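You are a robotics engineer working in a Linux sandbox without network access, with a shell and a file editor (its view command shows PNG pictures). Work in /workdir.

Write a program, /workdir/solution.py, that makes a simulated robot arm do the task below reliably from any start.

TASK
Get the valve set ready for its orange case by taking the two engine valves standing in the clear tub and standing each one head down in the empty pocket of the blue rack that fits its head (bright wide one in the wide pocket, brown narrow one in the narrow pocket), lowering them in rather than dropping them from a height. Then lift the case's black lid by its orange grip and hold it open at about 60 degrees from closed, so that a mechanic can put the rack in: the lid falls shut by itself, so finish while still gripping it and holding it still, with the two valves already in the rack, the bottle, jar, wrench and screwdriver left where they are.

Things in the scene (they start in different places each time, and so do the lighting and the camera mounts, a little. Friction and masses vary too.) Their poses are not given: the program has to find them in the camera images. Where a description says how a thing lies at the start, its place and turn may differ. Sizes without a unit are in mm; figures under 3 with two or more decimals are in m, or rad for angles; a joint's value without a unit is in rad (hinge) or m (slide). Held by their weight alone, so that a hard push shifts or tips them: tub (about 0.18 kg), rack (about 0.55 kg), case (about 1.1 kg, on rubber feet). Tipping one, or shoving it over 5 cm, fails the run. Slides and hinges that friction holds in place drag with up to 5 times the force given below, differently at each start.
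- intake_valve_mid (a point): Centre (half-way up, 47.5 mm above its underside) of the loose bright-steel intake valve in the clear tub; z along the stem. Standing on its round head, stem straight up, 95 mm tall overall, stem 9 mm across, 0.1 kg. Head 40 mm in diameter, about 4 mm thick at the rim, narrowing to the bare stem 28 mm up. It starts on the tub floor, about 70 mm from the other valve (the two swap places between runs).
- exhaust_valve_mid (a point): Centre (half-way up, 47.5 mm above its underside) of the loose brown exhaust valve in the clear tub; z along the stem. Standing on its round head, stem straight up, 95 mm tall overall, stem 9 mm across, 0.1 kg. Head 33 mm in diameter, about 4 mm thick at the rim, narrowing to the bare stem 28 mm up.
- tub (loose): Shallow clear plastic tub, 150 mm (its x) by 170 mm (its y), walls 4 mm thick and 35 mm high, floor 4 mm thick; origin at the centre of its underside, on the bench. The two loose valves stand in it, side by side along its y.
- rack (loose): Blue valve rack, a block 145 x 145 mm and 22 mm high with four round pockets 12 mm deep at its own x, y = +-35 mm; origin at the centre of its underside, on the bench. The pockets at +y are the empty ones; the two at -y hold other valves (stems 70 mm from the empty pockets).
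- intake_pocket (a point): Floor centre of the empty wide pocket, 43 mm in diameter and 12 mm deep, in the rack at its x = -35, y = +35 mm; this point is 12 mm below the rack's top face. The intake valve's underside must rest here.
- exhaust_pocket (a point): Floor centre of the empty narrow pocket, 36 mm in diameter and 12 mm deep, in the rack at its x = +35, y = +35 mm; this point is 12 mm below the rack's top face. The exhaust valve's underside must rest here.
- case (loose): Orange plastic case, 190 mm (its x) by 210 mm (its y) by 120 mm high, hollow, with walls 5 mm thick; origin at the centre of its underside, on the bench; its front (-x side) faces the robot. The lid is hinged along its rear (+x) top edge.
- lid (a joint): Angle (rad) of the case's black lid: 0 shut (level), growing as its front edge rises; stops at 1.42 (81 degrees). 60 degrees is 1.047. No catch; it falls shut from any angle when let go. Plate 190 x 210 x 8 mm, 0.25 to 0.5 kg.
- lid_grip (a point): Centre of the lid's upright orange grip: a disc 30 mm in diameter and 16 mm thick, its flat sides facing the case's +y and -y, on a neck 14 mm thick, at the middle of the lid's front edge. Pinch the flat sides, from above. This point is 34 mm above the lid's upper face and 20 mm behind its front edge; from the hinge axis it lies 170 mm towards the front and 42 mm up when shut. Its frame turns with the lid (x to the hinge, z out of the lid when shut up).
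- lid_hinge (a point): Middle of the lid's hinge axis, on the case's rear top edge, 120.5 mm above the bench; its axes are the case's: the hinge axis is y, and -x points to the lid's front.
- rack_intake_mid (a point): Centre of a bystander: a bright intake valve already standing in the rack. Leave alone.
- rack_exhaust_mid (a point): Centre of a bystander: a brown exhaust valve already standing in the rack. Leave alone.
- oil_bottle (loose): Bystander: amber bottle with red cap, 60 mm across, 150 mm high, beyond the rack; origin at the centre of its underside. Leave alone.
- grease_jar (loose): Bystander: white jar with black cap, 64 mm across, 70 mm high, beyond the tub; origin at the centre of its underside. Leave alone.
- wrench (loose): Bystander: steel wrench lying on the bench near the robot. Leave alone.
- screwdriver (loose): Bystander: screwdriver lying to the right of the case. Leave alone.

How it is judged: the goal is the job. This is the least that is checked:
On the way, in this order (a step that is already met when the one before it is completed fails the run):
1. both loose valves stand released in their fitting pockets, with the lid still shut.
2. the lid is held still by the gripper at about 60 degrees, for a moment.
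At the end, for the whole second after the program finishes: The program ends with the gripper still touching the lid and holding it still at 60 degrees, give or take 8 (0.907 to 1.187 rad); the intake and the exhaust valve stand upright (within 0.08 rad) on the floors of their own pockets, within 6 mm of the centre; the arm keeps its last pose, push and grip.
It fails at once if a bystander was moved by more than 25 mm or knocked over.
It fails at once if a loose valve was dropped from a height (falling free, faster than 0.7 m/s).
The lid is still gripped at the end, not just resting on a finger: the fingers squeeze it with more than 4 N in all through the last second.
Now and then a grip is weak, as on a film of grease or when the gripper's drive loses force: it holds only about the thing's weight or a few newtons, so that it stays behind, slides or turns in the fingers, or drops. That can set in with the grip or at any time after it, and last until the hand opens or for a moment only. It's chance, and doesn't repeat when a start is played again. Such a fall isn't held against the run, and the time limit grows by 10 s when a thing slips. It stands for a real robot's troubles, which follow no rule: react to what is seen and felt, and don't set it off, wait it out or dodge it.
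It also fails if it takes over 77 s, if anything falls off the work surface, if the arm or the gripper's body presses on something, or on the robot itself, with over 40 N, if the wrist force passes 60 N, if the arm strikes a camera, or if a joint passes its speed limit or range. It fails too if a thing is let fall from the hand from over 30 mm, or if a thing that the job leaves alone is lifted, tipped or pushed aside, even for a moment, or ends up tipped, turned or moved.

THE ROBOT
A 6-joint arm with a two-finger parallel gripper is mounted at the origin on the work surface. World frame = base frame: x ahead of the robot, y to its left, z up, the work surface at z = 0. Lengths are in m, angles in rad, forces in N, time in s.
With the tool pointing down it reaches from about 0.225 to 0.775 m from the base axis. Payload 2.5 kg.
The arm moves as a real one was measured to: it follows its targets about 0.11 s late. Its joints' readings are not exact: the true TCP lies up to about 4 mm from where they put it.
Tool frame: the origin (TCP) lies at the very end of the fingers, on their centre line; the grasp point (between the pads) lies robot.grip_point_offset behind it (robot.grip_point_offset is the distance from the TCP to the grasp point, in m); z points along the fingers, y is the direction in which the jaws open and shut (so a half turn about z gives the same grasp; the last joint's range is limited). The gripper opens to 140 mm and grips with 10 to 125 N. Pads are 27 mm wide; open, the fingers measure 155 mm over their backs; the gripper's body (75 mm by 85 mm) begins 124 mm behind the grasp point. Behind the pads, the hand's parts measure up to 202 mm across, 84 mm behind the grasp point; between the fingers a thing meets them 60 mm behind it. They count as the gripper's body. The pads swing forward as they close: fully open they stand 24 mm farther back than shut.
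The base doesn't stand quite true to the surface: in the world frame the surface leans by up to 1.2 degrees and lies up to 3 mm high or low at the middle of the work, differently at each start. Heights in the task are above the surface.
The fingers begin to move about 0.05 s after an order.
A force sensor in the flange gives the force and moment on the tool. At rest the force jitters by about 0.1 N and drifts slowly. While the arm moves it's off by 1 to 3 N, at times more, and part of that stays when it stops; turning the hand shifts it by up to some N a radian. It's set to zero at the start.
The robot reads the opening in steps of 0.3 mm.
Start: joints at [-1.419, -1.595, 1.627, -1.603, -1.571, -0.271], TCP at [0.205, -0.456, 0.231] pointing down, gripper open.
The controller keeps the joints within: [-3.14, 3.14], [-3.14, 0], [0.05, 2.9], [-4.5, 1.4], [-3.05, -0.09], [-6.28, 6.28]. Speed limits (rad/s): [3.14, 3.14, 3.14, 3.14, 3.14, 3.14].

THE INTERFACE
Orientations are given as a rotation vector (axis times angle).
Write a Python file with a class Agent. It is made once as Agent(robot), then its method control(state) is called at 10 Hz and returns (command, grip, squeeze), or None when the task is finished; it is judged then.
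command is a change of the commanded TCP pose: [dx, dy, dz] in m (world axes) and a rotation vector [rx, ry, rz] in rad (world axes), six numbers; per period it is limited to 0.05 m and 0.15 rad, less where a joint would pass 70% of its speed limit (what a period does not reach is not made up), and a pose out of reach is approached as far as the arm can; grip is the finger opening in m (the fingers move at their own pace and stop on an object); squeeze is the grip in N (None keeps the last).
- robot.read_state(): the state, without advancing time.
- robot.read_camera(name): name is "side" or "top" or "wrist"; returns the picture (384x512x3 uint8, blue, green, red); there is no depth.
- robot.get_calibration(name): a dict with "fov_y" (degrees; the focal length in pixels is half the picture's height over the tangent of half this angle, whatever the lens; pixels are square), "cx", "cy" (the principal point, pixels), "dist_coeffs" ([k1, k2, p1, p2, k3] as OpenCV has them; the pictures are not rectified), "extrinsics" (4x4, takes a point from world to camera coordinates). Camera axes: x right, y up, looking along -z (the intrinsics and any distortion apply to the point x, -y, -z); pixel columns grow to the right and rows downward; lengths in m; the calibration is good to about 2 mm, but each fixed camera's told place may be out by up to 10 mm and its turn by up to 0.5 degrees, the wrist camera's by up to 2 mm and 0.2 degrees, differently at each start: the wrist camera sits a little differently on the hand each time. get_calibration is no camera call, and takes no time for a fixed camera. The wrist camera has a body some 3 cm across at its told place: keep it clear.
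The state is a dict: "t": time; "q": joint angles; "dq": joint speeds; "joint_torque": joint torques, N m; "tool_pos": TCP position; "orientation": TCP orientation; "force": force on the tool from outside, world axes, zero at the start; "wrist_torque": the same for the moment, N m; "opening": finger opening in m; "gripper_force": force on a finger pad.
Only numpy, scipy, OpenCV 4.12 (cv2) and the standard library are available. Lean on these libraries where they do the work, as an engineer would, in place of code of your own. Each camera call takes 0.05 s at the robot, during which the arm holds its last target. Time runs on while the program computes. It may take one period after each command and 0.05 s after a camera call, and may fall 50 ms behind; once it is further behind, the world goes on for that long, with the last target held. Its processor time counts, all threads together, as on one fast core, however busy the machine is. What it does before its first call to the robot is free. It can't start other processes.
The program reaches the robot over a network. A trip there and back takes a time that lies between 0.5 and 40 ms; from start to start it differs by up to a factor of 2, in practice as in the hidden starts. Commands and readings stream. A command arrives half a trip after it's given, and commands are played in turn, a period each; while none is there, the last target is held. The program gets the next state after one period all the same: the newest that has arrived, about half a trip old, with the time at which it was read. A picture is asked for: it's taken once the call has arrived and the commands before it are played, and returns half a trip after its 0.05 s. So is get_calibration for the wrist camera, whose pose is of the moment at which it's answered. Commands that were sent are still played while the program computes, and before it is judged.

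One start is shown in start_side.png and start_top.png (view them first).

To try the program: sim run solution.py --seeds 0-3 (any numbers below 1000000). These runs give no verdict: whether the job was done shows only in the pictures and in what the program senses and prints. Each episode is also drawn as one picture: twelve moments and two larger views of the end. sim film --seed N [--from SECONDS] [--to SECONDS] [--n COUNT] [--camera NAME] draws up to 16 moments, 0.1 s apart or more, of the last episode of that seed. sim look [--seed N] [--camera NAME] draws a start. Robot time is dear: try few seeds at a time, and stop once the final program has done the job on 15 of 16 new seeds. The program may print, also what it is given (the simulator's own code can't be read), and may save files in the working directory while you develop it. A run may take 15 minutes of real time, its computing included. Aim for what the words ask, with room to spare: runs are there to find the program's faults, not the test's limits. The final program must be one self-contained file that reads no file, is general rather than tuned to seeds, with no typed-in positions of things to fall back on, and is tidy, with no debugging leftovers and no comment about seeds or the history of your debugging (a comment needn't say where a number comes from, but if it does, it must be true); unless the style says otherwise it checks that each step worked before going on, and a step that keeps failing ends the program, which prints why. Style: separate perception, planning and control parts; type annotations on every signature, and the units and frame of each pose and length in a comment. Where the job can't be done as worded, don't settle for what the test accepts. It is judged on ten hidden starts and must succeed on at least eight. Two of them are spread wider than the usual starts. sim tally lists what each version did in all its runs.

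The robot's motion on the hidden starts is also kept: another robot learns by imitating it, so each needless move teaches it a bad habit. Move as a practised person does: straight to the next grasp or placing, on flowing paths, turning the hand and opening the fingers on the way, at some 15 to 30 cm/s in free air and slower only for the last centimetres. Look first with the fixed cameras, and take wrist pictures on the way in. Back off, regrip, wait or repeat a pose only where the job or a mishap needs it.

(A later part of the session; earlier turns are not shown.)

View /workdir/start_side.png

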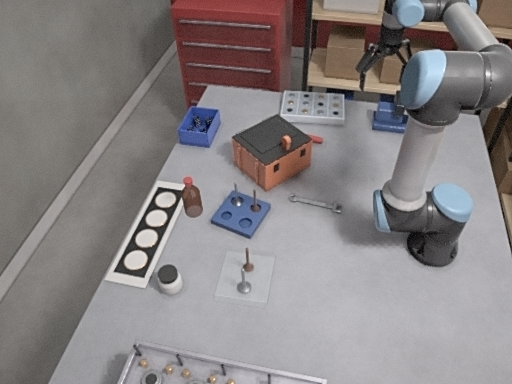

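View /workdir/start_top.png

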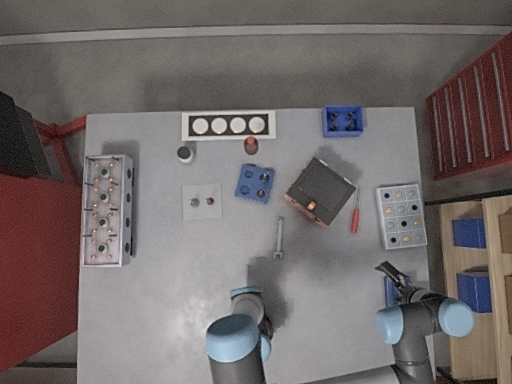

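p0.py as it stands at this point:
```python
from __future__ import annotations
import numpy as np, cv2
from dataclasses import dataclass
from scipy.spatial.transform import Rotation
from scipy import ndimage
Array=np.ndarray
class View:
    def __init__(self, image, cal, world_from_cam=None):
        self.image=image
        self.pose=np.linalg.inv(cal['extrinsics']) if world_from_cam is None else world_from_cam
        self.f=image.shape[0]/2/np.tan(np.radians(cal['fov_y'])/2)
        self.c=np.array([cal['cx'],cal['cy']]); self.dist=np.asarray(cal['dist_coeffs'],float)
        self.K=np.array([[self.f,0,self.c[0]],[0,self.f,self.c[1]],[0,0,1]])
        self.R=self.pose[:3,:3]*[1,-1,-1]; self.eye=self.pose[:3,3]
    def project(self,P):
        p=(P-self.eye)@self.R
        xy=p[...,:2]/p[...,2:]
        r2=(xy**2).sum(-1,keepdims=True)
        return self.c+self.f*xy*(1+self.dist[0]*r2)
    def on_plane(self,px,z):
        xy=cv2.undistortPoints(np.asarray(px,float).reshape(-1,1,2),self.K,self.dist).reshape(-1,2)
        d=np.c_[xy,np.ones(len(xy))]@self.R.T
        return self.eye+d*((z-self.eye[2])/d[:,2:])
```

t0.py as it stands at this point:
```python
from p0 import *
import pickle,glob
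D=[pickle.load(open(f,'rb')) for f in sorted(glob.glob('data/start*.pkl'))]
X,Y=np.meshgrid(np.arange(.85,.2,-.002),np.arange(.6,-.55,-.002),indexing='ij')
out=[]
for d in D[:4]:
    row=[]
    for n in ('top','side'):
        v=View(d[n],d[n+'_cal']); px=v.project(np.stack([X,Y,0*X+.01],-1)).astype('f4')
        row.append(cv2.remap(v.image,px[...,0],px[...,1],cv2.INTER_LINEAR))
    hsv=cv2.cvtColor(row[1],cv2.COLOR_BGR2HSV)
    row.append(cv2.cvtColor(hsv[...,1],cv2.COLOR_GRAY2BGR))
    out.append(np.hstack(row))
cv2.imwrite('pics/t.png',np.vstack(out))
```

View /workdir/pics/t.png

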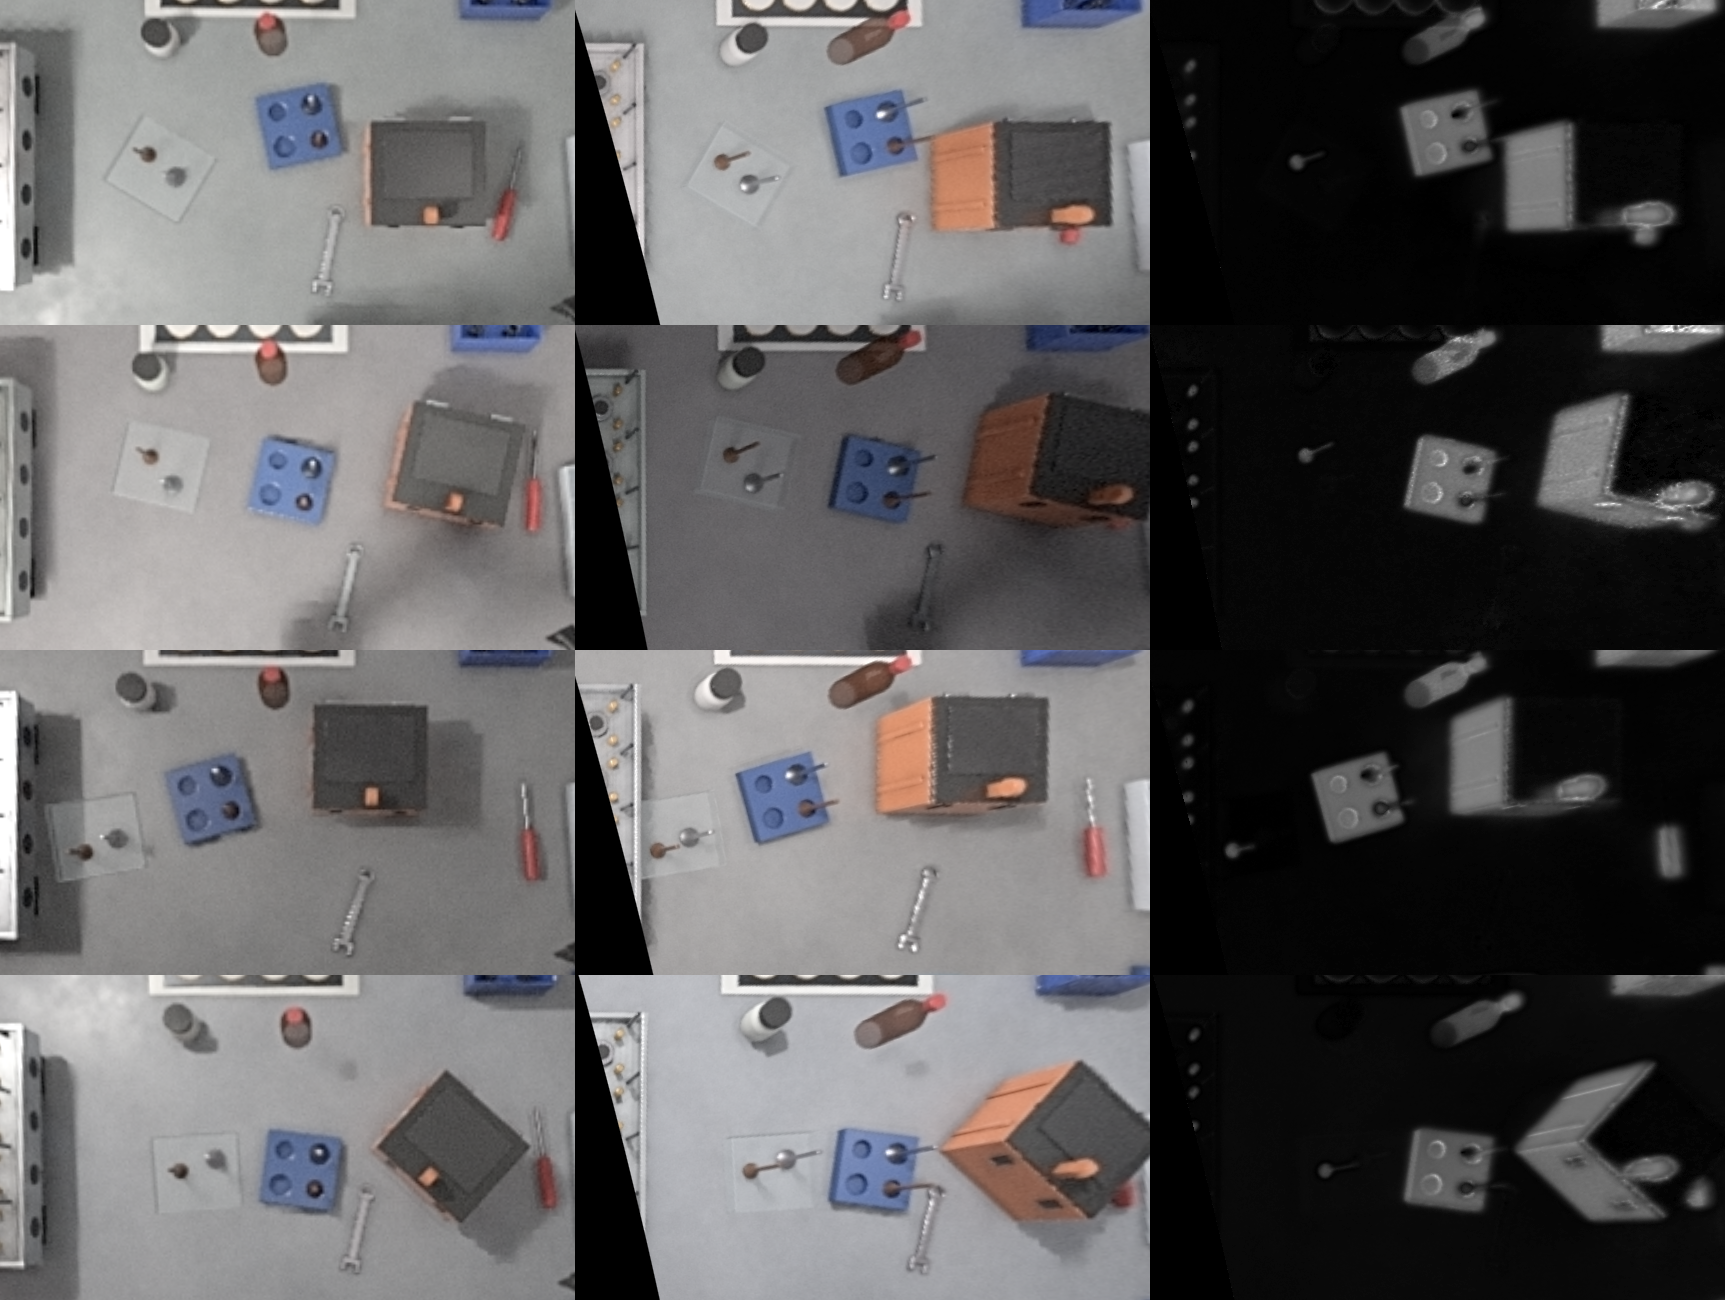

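```bash
cd /workdir; cat >> p0.py <<'E'
    def sample(self, img, P):
        px=self.project(P).astype('f4'); sh=px.shape[:-1]; px=px.reshape(-1,sh[-1],2)
        o=cv2.remap(img,px[...,0],px[...,1],cv2.INTER_LINEAR,borderMode=cv2.BORDER_REPLICATE)
        return o.reshape(sh+img.shape[2:])
CELL=.003
GX,GY=np.meshgrid(np.arange(.15,.85,CELL),np.arange(-.7,.7,CELL),indexing='ij')
REACH=(np.hypot(GX,GY)>.225)&(np.hypot(GX,GY)<.775)
def grid(z): return np.stack([GX,GY,np.full_like(GX,z)],-1)
def rz(a): return Rotation.from_rotvec([0,0,a]).as_matrix()
def feats(v):
    im=v.image.astype('f4')+4
    bench=np.median(v.sample(im,grid(0)[::6,::6]).reshape(-1,3),0)
    im=im/bench
    v.luma=np.log(im@np.array([.114,.587,.299],'f4'))
    s=cv2.GaussianBlur(im,(0,0),.8)
    v.warm=(s[...,2]-s[...,0])/s.sum(-1)
    v.orange=np.minimum(v.warm,3*(s[...,1]-s[...,0])/s.sum(-1))
def find_rack(top):
    m=(top.sample(top.warm,grid(.022))<-.12).astype('u1')
    m=cv2.morphologyEx(m,cv2.MORPH_CLOSE,np.ones((5,5),'u1'))
    best=None
    for c in cv2.findContours(m,cv2.RETR_EXTERNAL,cv2.CHAIN_APPROX_SIMPLE)[0]:
        (u,w),size,a=cv2.minAreaRect(c)
        e=np.abs(np.array(size)*CELL-.147).sum()
        if REACH[int(w),int(u)] and (best is None or e<best[0]): best=(e,np.array([GX[0,0]+w*CELL,GY[0,0]+u*CELL,.022]),-np.radians(a))
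    e,p,a=best
    ys=a+np.arange(4)*np.pi/2
    pat=np.array([[x+dx,-.035+dy,0] for x in (-.035,.035) for dx in (-.006,0,.006) for dy in (-.006,0,.006)])
    sc=[top.sample(top.warm,p+pat@rz(y).T).mean() for y in ys]
    return p,(ys[np.argmax(sc)]+np.pi)%(2*np.pi)-np.pi,e,np.sort(sc)[-2:]
def find_case(top,side):
    o=cv2.GaussianBlur(top.sample(top.orange,grid(.17)),(0,0),1.5)
    pk=(o==ndimage.maximum_filter(o,7))&(o>.08)&REACH
    G=grid(.1625)[pk]
    t=np.linspace(-.8,.8,9); one=np.ones(9)
    n=np.concatenate([np.c_[one,0*t],np.c_[-one,0*t],np.c_[0*t,one],np.c_[0*t,-one]])
    e=np.concatenate([np.c_[one,t],np.c_[-one,t],np.c_[t,one],np.c_[t,-one]])*[.095,.105]+[.075,0]
    yaws=np.radians(np.arange(-90,90,3)); Rs=Rotation.from_rotvec(yaws[:,None]*[0,0,1]).as_matrix()
    def at(v,img,xy): 
        P=np.c_[xy,np.full(len(xy),-.034)]
        return v.sample(img,G[:,None,None]+np.einsum('kij,nj->kni',Rs,P))
    sc=np.clip(at(top,top.luma,e+.009*n)-at(top,top.luma,e-.009*n),-.4,.4).mean(-1)-3*np.abs(at(top,top.warm,e-.02*n)).mean(-1)
    i,k=np.unravel_index(sc.argmax(),sc.shape)
    return G[i],yaws[k],sc.max(),np.sort(sc.max(1))[-2]
def find_brown(top,side,rack):
    r=[]
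    for v in (top,side):
        w=v.sample(v.warm,grid(.012))
        core=cv2.GaussianBlur(w,(0,0),2)
        yy,xx=np.mgrid[-14:15,-14:15]; ring=((np.hypot(xx,yy)>10)&(np.hypot(xx,yy)<14.5)).astype('f4')
        l=v.sample(v.luma,grid(.012))
        r.append(core-3*cv2.filter2D(np.abs(w),-1,ring/ring.sum()))
    sc=np.minimum(r[0],ndimage.maximum_filter(r[1],17))+.1*r[0]
    sc[~REACH|(np.hypot(GX-rack[0],GY-rack[1])<.1)]=-1
    i=np.unravel_index(sc.argmax(),sc.shape); p=grid(.012)[i]
    s=sc.max(); sc[np.hypot(GX-p[0],GY-p[1])<.04]=-1
    return p,s,sc.max()
E
cat > t0.py <<'E'
from p0 import *
import pickle,glob,time
np.set_printoptions(precision=3,suppress=True)
D=[pickle.load(open(f,'rb')) for f in sorted(glob.glob('data/start*.pkl'))]
for d in D:
    t=time.time()
    top,side=[View(d[n],d[n+'_cal']) for n in ('top','side')]
    feats(top);feats(side)
    r=find_rack(top);c=find_case(top,side);b=find_brown(top,side,r[0])
    print(np.hstack(r),np.hstack(c),np.hstack(b),round(time.time()-t,2))
E
python3 t0.py
```

```text
[ 0.597  0.004  0.022  0.197  0.018 -0.095 -0.054] [ 0.42  -0.235  0.163 -0.052  0.246  0.033] [ 0.54   0.302  0.012  0.069 -0.001] 0.15
[ 0.54   0.018  0.022 -0.219  0.028 -0.098 -0.052] [ 0.486 -0.268  0.163 -0.262  0.212  0.089] [ 0.588  0.299  0.012  0.075 -0.002] 0.13
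[ 0.549  0.176  0.022  0.322  0.052 -0.081 -0.071] [ 0.525 -0.13   0.163  0.     0.092  0.066] [0.444 0.428 0.012 0.075 0.035] 0.11
Traceback (most recent call last):
  File "/workdir/t0.py", line 9, in <module>
    r=find_rack(top);c=find_case(top,side);b=find_brown(top,side,r[0])
                       ~~~~~~~~~^^^^^^^^^^
  File "/workdir/p0.py", line 67, in find_case
    return G[i],yaws[k],sc.max(),np.sort(sc.max(1))[-2]
                                 ~~~~~~~~~~~~~~~~~~^^^^
IndexError: index -2 is out of bounds for axis 0 with size 1
```

```bash
cd /workdir; sed -i 's/,np.sort(sc.max(1))\[-2\]//' p0.py; python3 t0.py; cat p0.py > dev.py; cat >> dev.py <<'E'
import pickle,time
class Agent:
    def __init__(s,r): s.r=r; s.g=None; s.log=[]; s.pics=[]
    def control(s,st):
        s.st=st; s.log.append(st)
        if s.g is None: s.g=s.run()
        return next(s.g,None)
    def snap(s):
        t0=s.st['t']; im=s.r.read_camera('wrist'); a=s.r.read_state(); s.log.append(a)
        s.pics.append((im,t0,a))
    def move(s,p,yaw,T,grip,snaps=()):
        n=int(T*10); u=np.linspace(0,1,n+1); w=np.diff(u*u*(3-2*u)); d=np.r_[p-s.p,0,0,yaw-s.yaw]; s.p=p; s.yaw=yaw
        for i,k in enumerate(w):
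            yield d*k,grip,20
            if i in snaps: s.snap()
    def run(s):
        r=s.r; st=s.st
        cal=r.get_calibration('wrist'); s.snap()
        top,side=[View(r.read_camera(n),r.get_calibration(n)) for n in ('top','side')]
        feats(top);feats(side)
        rk=find_rack(top);c=find_case(top,side);b=find_brown(top,side,rk[0])
        s.p=st['tool_pos']; Rm=Rotation.from_rotvec(st['orientation']).as_matrix(); s.yaw=np.arctan2(Rm[1,0],Rm[0,0])
        yield from s.move(np.r_[b[0][:2],.22],0,3.5,.04,(10,14,18,22,26,30))
        yield from s.move(np.r_[b[0][:2],.13],0,.8,.04,(2,5))
        yield from s.move(s.p,0,.5,.04,(3,))
        pk=rk[0]+rz(rk[1])@[.035,.035,0]
        yield from s.move(np.r_[pk[:2],.13],0,1.5,.009,(4,8,12))
        yield from s.move(np.r_[pk[:2],.085],0,.7,.009,())
        yield from s.move(s.p,0,.5,.009,(3,))
        yield from s.move(np.r_[pk[:2],.23],0,1,.05,())
        yield from s.move(np.r_[c[0][:2],.23],c[1],1.6,.05,(10,))
        yield from s.move(s.p,s.yaw,.5,.05,(3,))
        print(s.p,s.st['tool_pos'])
        pickle.dump(dict(cal=cal,st=st,pics=s.pics,log=s.log,rk=rk,c=c,b=b),open(f'data/hover{time.time():.3f}.pkl','wb'))
E
sim run dev.py --seeds 0-2
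cat > t1.py <<'E'
import pickle,glob,cv2,numpy as np
np.set_printoptions(precision=4,suppress=True,linewidth=150)
D=[pickle.load(open(f,'rb')) for f in sorted(glob.glob('data/hover*.pkl'))]
d=D[0];print(len(d['pics']))
cv2.imwrite('pics/t.png',np.vstack([np.hstack([p[0] for p in d['pics'][i:i+4]]) for i in (0,4,8,12)]))
for s in d['log'][:50]: print(round(s['t'],3),s['tool_pos'],s['force'],s['opening'])
E
python3 t1.py
```

View /workdir/pics/t.png

```text
[ 0.597  0.004  0.022  0.197  0.018 -0.095 -0.054] [ 0.42  -0.235  0.163 -0.052  0.246] [ 0.54   0.302  0.012  0.069 -0.001] 0.16
[ 0.54   0.018  0.022 -0.219  0.028 -0.098 -0.052] [ 0.486 -0.268  0.163 -0.262  0.212] [ 0.588  0.299  0.012  0.075 -0.002] 0.16
[ 0.549  0.176  0.022  0.322  0.052 -0.081 -0.071] [ 0.525 -0.13   0.163  0.     0.092] [0.444 0.428 0.012 0.075 0.035] 0.15
[ 0.462 -0.     0.022 -0.124  0.032 -0.078 -0.041] [ 0.435 -0.235  0.163 -0.681  0.317] [ 0.408 -0.496  0.012  0.106  0.06 ] 0.13
[ 0.444  0.097  0.022  0.278  0.029 -0.086 -0.045] [ 0.48  -0.145  0.163 -0.209  0.13 ] [ 0.393 -0.433  0.012  0.07   0.055] 0.15
[ 0.581  0.03   0.022 -0.067  0.022 -0.101 -0.079] [ 0.486 -0.223  0.163 -0.105  0.311] [0.66  0.269 0.012 0.074 0.049] 0.16
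[ 0.475 -0.017  0.022  0.298  0.032 -0.091 -0.075] [ 0.438 -0.244  0.163 -0.209  0.257] [0.561 0.245 0.012 0.065 0.008] 0.14
[ 0.655  0.134  0.022 -0.322  0.095 -0.098 -0.081] [ 0.519 -0.271  0.163 -0.262  0.245] [ 0.423 -0.442  0.012  0.047  0.038] 0.14
[ 0.468  0.063  0.022 -0.157  0.029 -0.075 -0.034] [ 0.405 -0.22   0.163 -0.052  0.281] [0.465 0.296 0.012 0.054 0.024] 0.14
[ 0.634  0.111  0.022 -0.111  0.019 -0.111 -0.076] [ 0.468 -0.313  0.163 -0.262  0.276] [0.471 0.338 0.012 0.041 0.026] 0.14
[ 0.444  0.102  0.022  0.107  0.024 -0.098 -0.05 ] [ 0.42  -0.202  0.163  0.367  0.279] [ 0.381 -0.46   0.012  0.055  0.054] 0.14
[ 0.624  0.173  0.022 -0.219  0.039 -0.082 -0.05 ] [ 0.501 -0.205  0.163  0.052  0.266] [ 0.438 -0.436  0.012  0.05   0.033] 0.14
seed 0: ran (13.19 s, 0.09 s of it while the program computed)
  peaks (forces smoothed over 0.04 s; joint_speed as a share of its limit): {'wrist_N': 3.37, 'joint_speed': 0.31}
  printed:
    [ 0.42  -0.232  0.23 ] [ 0.42000041 -0.23200049  0.23000406]
seed 1: ran (13.46 s, 0.14 s of it while the program computed)
  peaks (forces smoothed over 0.04 s; joint_speed as a share of its limit): {'wrist_N': 3.49, 'joint_speed': 0.3}
  printed:
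    [ 0.486 -0.268  0.23 ] [ 0.48599688 -0.26800078  0.22999365]
seed 2: ran (13.25 s, 0.12 s of it while the program computed)
  peaks (forces smoothed over 0.04 s; joint_speed as a share of its limit): {'wrist_N': 3.71, 'joint_speed': 0.41}
  printed:
    [ 0.534 -0.139  0.23 ] [ 0.53399934 -0.13900027  0.22999816]
seed 0 drawn, picture: /workdir/pics/film_15_0.png
seed 1 drawn, picture: /workdir/pics/film_15_1.png
seed 2 drawn, picture: /workdir/pics/film_15_2.png
3 run
16
0.0 [ 0.2052 -0.456   0.2312] [0. 0. 0.] 0.140007
0.083 [ 0.2052 -0.456   0.2312] [-0.1652  0.1871 -0.1287] 0.140007
0.467 [ 0.2053 -0.4558  0.2312] [-0.0778 -0.038   0.1086] 0.135939
0.567 [ 0.206  -0.4543  0.2311] [ 0.2601 -0.4285  0.3653] 0.111531
0.667 [ 0.2083 -0.4498  0.231 ] [-0.2384 -0.021  -0.8373] 0.086445
0.767 [ 0.2122 -0.4421  0.2309] [ 0.0781  0.3849 -0.7   ] 0.061359
0.867 [ 0.2177 -0.4313  0.2308] [-0.4834 -0.0577 -0.514 ] 0.040341
0.967 [ 0.2247 -0.4176  0.2306] [ 0.384   0.1388 -0.1473] 0.040002
1.067 [ 0.2331 -0.4012  0.2304] [-0.766  -0.4952 -0.1662] 0.040002
1.167 [ 0.2428 -0.3823  0.2301] [-0.9056 -0.2555 -1.0325] 0.040002
1.267 [ 0.2536 -0.3612  0.2298] [0.4367 0.5159 0.5134] 0.040002
1.367 [ 0.2654 -0.338   0.2295] [0.9556 0.8754 1.5181] 0.040002
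1.467 [ 0.2782 -0.3129  0.2291] [ 1.1737  1.2942 -1.1219] 0.040002
1.542 [ 0.2881 -0.2935  0.2289] [2.8769 4.2074 0.3513] 0.040002
1.642 [ 0.2952 -0.279   0.2287] [-1.5222  0.0166 -0.192 ] 0.040002
1.742 [ 0.3066 -0.257   0.2282] [-0.9227  0.1544 -0.8081] 0.040002
1.842 [ 0.3212 -0.2287  0.2278] [0.8888 1.4862 2.0058] 0.040002
1.942 [ 0.3366 -0.1985  0.2275] [ 2.9276  2.8319 -0.3429] 0.040002
2.025 [ 0.3491 -0.1735  0.2271] [ 3.1764  5.1937 -0.6126] 0.040002
2.125 [ 0.3564 -0.1584  0.2269] [-0.9855 -0.6496  0.1449] 0.040002
2.225 [ 0.369  -0.1343  0.2264] [ 3.2528  2.2579 -0.1163] 0.040002
2.325 [ 0.3848 -0.1035  0.226 ] [1.5177 1.6337 0.4778] 0.040002
2.425 [ 0.4011 -0.0714  0.2256] [0.9847 1.0287 0.105 ] 0.040002
2.5 [ 0.413  -0.0477  0.2253] [ 3.915   6.4723 -0.1735] 0.040002
2.6 [ 0.4213 -0.0302  0.2249] [-0.5906  0.4043 -0.1555] 0.040002
2.7 [ 0.4341 -0.0059  0.2247] [0.8738 0.7214 1.0237] 0.040002
2.8 [0.4496 0.0244 0.2243] [1.095  2.1083 1.3665] 0.040002
2.9 [0.4651 0.0551 0.2239] [ 0.4052  3.3801 -0.244 ] 0.040002
2.983 [0.4773 0.0793 0.2235] [ 2.5597  6.2597 -0.464 ] 0.040002
3.083 [0.4841 0.0938 0.223 ] [-0.3982  0.1438 -0.9373] 0.040002
3.183 [0.4954 0.1153 0.223 ] [ 0.9159  2.1891 -0.2888] 0.040002
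3.283 [0.5088 0.1417 0.2226] [ 2.1003  3.7948 -0.7674] 0.040002
3.383 [0.5219 0.1676 0.2222] [ 1.1579  1.7531 -0.422 ] 0.040002
3.458 [0.531  0.1856 0.2219] [2.7215 5.6666 0.9797] 0.040002
3.558 [0.5371 0.1985 0.2213] [ 0.2253  1.5835 -0.8688] 0.040002
3.658 [0.5458 0.2152 0.2215] [ 0.8423  3.2066 -1.2202] 0.040002
3.758 [0.5556 0.2345 0.2212] [ 2.1131  4.4808 -1.4315] 0.040002
3.858 [0.5645 0.2522 0.2208] [ 1.1694  3.9703 -0.3863] 0.040002
3.933 [0.5703 0.2637 0.2206] [ 1.5366  5.7682 -1.4213] 0.040002
4.033 [0.574  0.2714 0.2202] [ 0.422   3.6209 -0.7708] 0.040002
4.133 [0.5786 0.2804 0.2203] [1.7769 3.6699 0.0143] 0.040002
4.233 [0.5831 0.2893 0.2202] [ 1.9682  3.4855 -0.6015] 0.040002
4.333 [0.5861 0.2954 0.2201] [1.0454 4.2988 0.3461] 0.040002
4.433 [0.5876 0.2982 0.2197] [1.1627 3.7736 0.2279] 0.040002
4.533 [0.5881 0.2989 0.2165] [1.5337 3.9273 0.8045] 0.040002
4.633 [0.5882 0.2991 0.2081] [2.6658 4.022  1.2467] 0.040002
4.708 [0.5881 0.299  0.1988] [ 2.5187  2.9422 -1.6018] 0.040002
4.808 [0.588  0.299  0.1912] [1.7848 4.2905 2.4696] 0.040002
4.908 [0.5883 0.2991 0.1789] [0.9952 3.6286 0.2431] 0.040002
5.008 [0.5881 0.299  0.1629] [1.059  3.9645 0.4047] 0.040002
```

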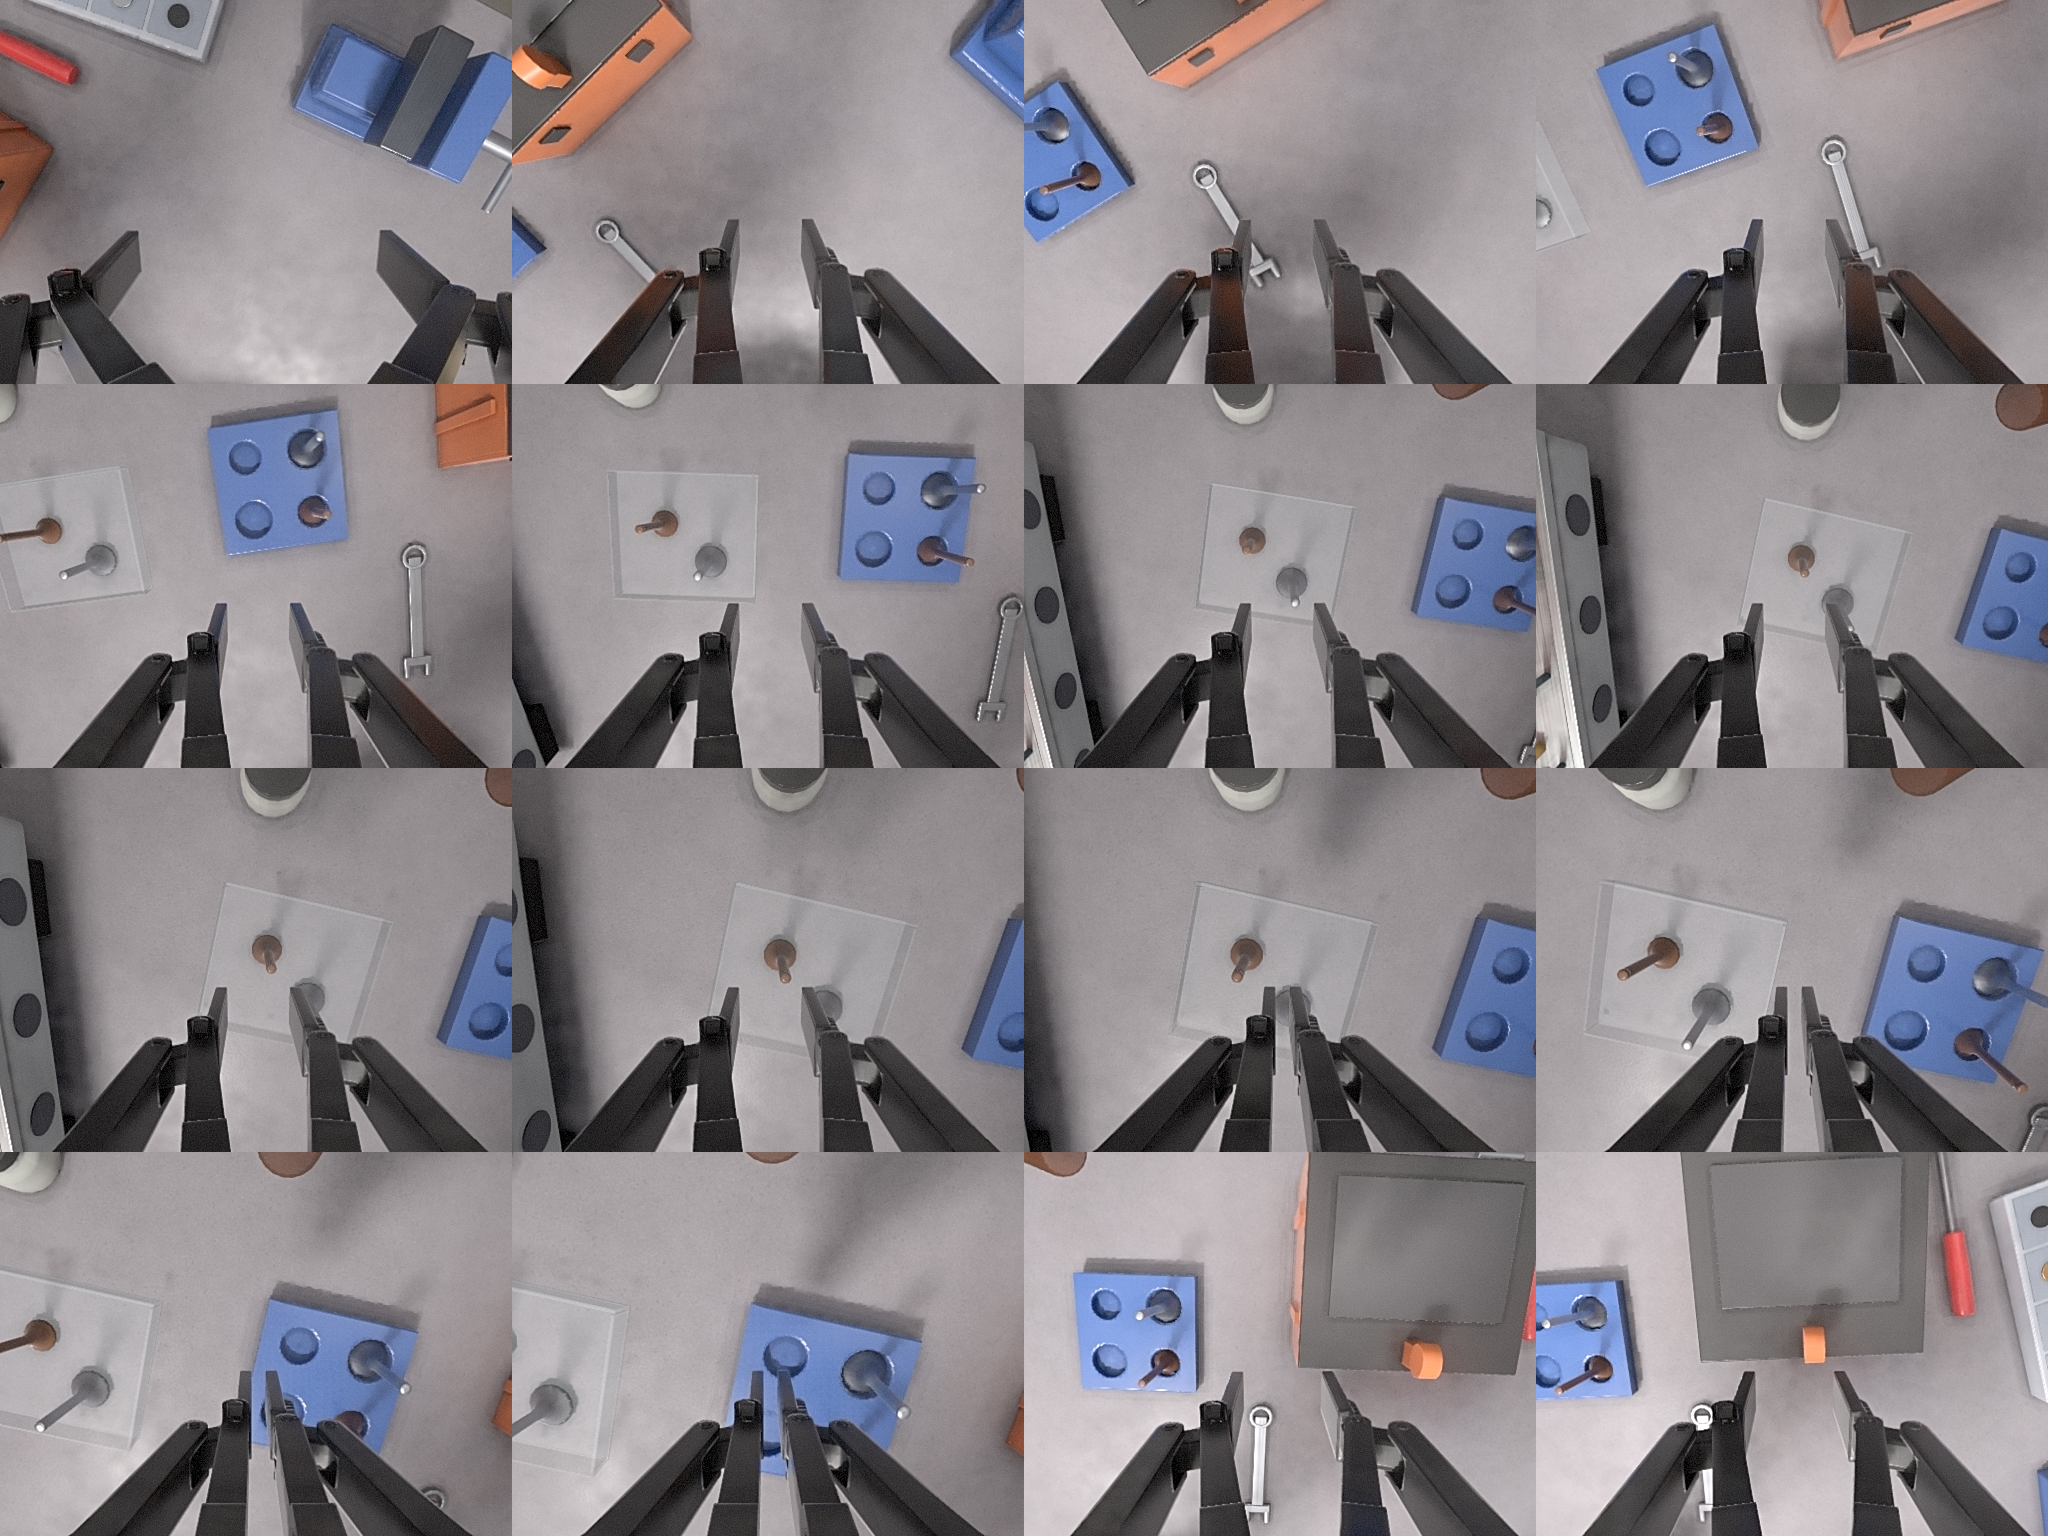

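```bash
cd /workdir; cat > t1.py <<'E'
import pickle,glob,cv2,numpy as np
D=[pickle.load(open(f,'rb')) for f in sorted(glob.glob('data/hover*.pkl'))]
z=lambda im,x,y:cv2.resize(im[y:y+190,x:x+210],None,fx=3,fy=3,interpolation=cv2.INTER_CUBIC)
cv2.imwrite('pics/t.png',np.vstack([np.hstack([z(d['pics'][12][0],220,110),z(d['pics'][11][0],40,110),z(d['pics'][15][0],170,50)]) for d in D]))
E
python3 t1.py
```

View /workdir/pics/t.png

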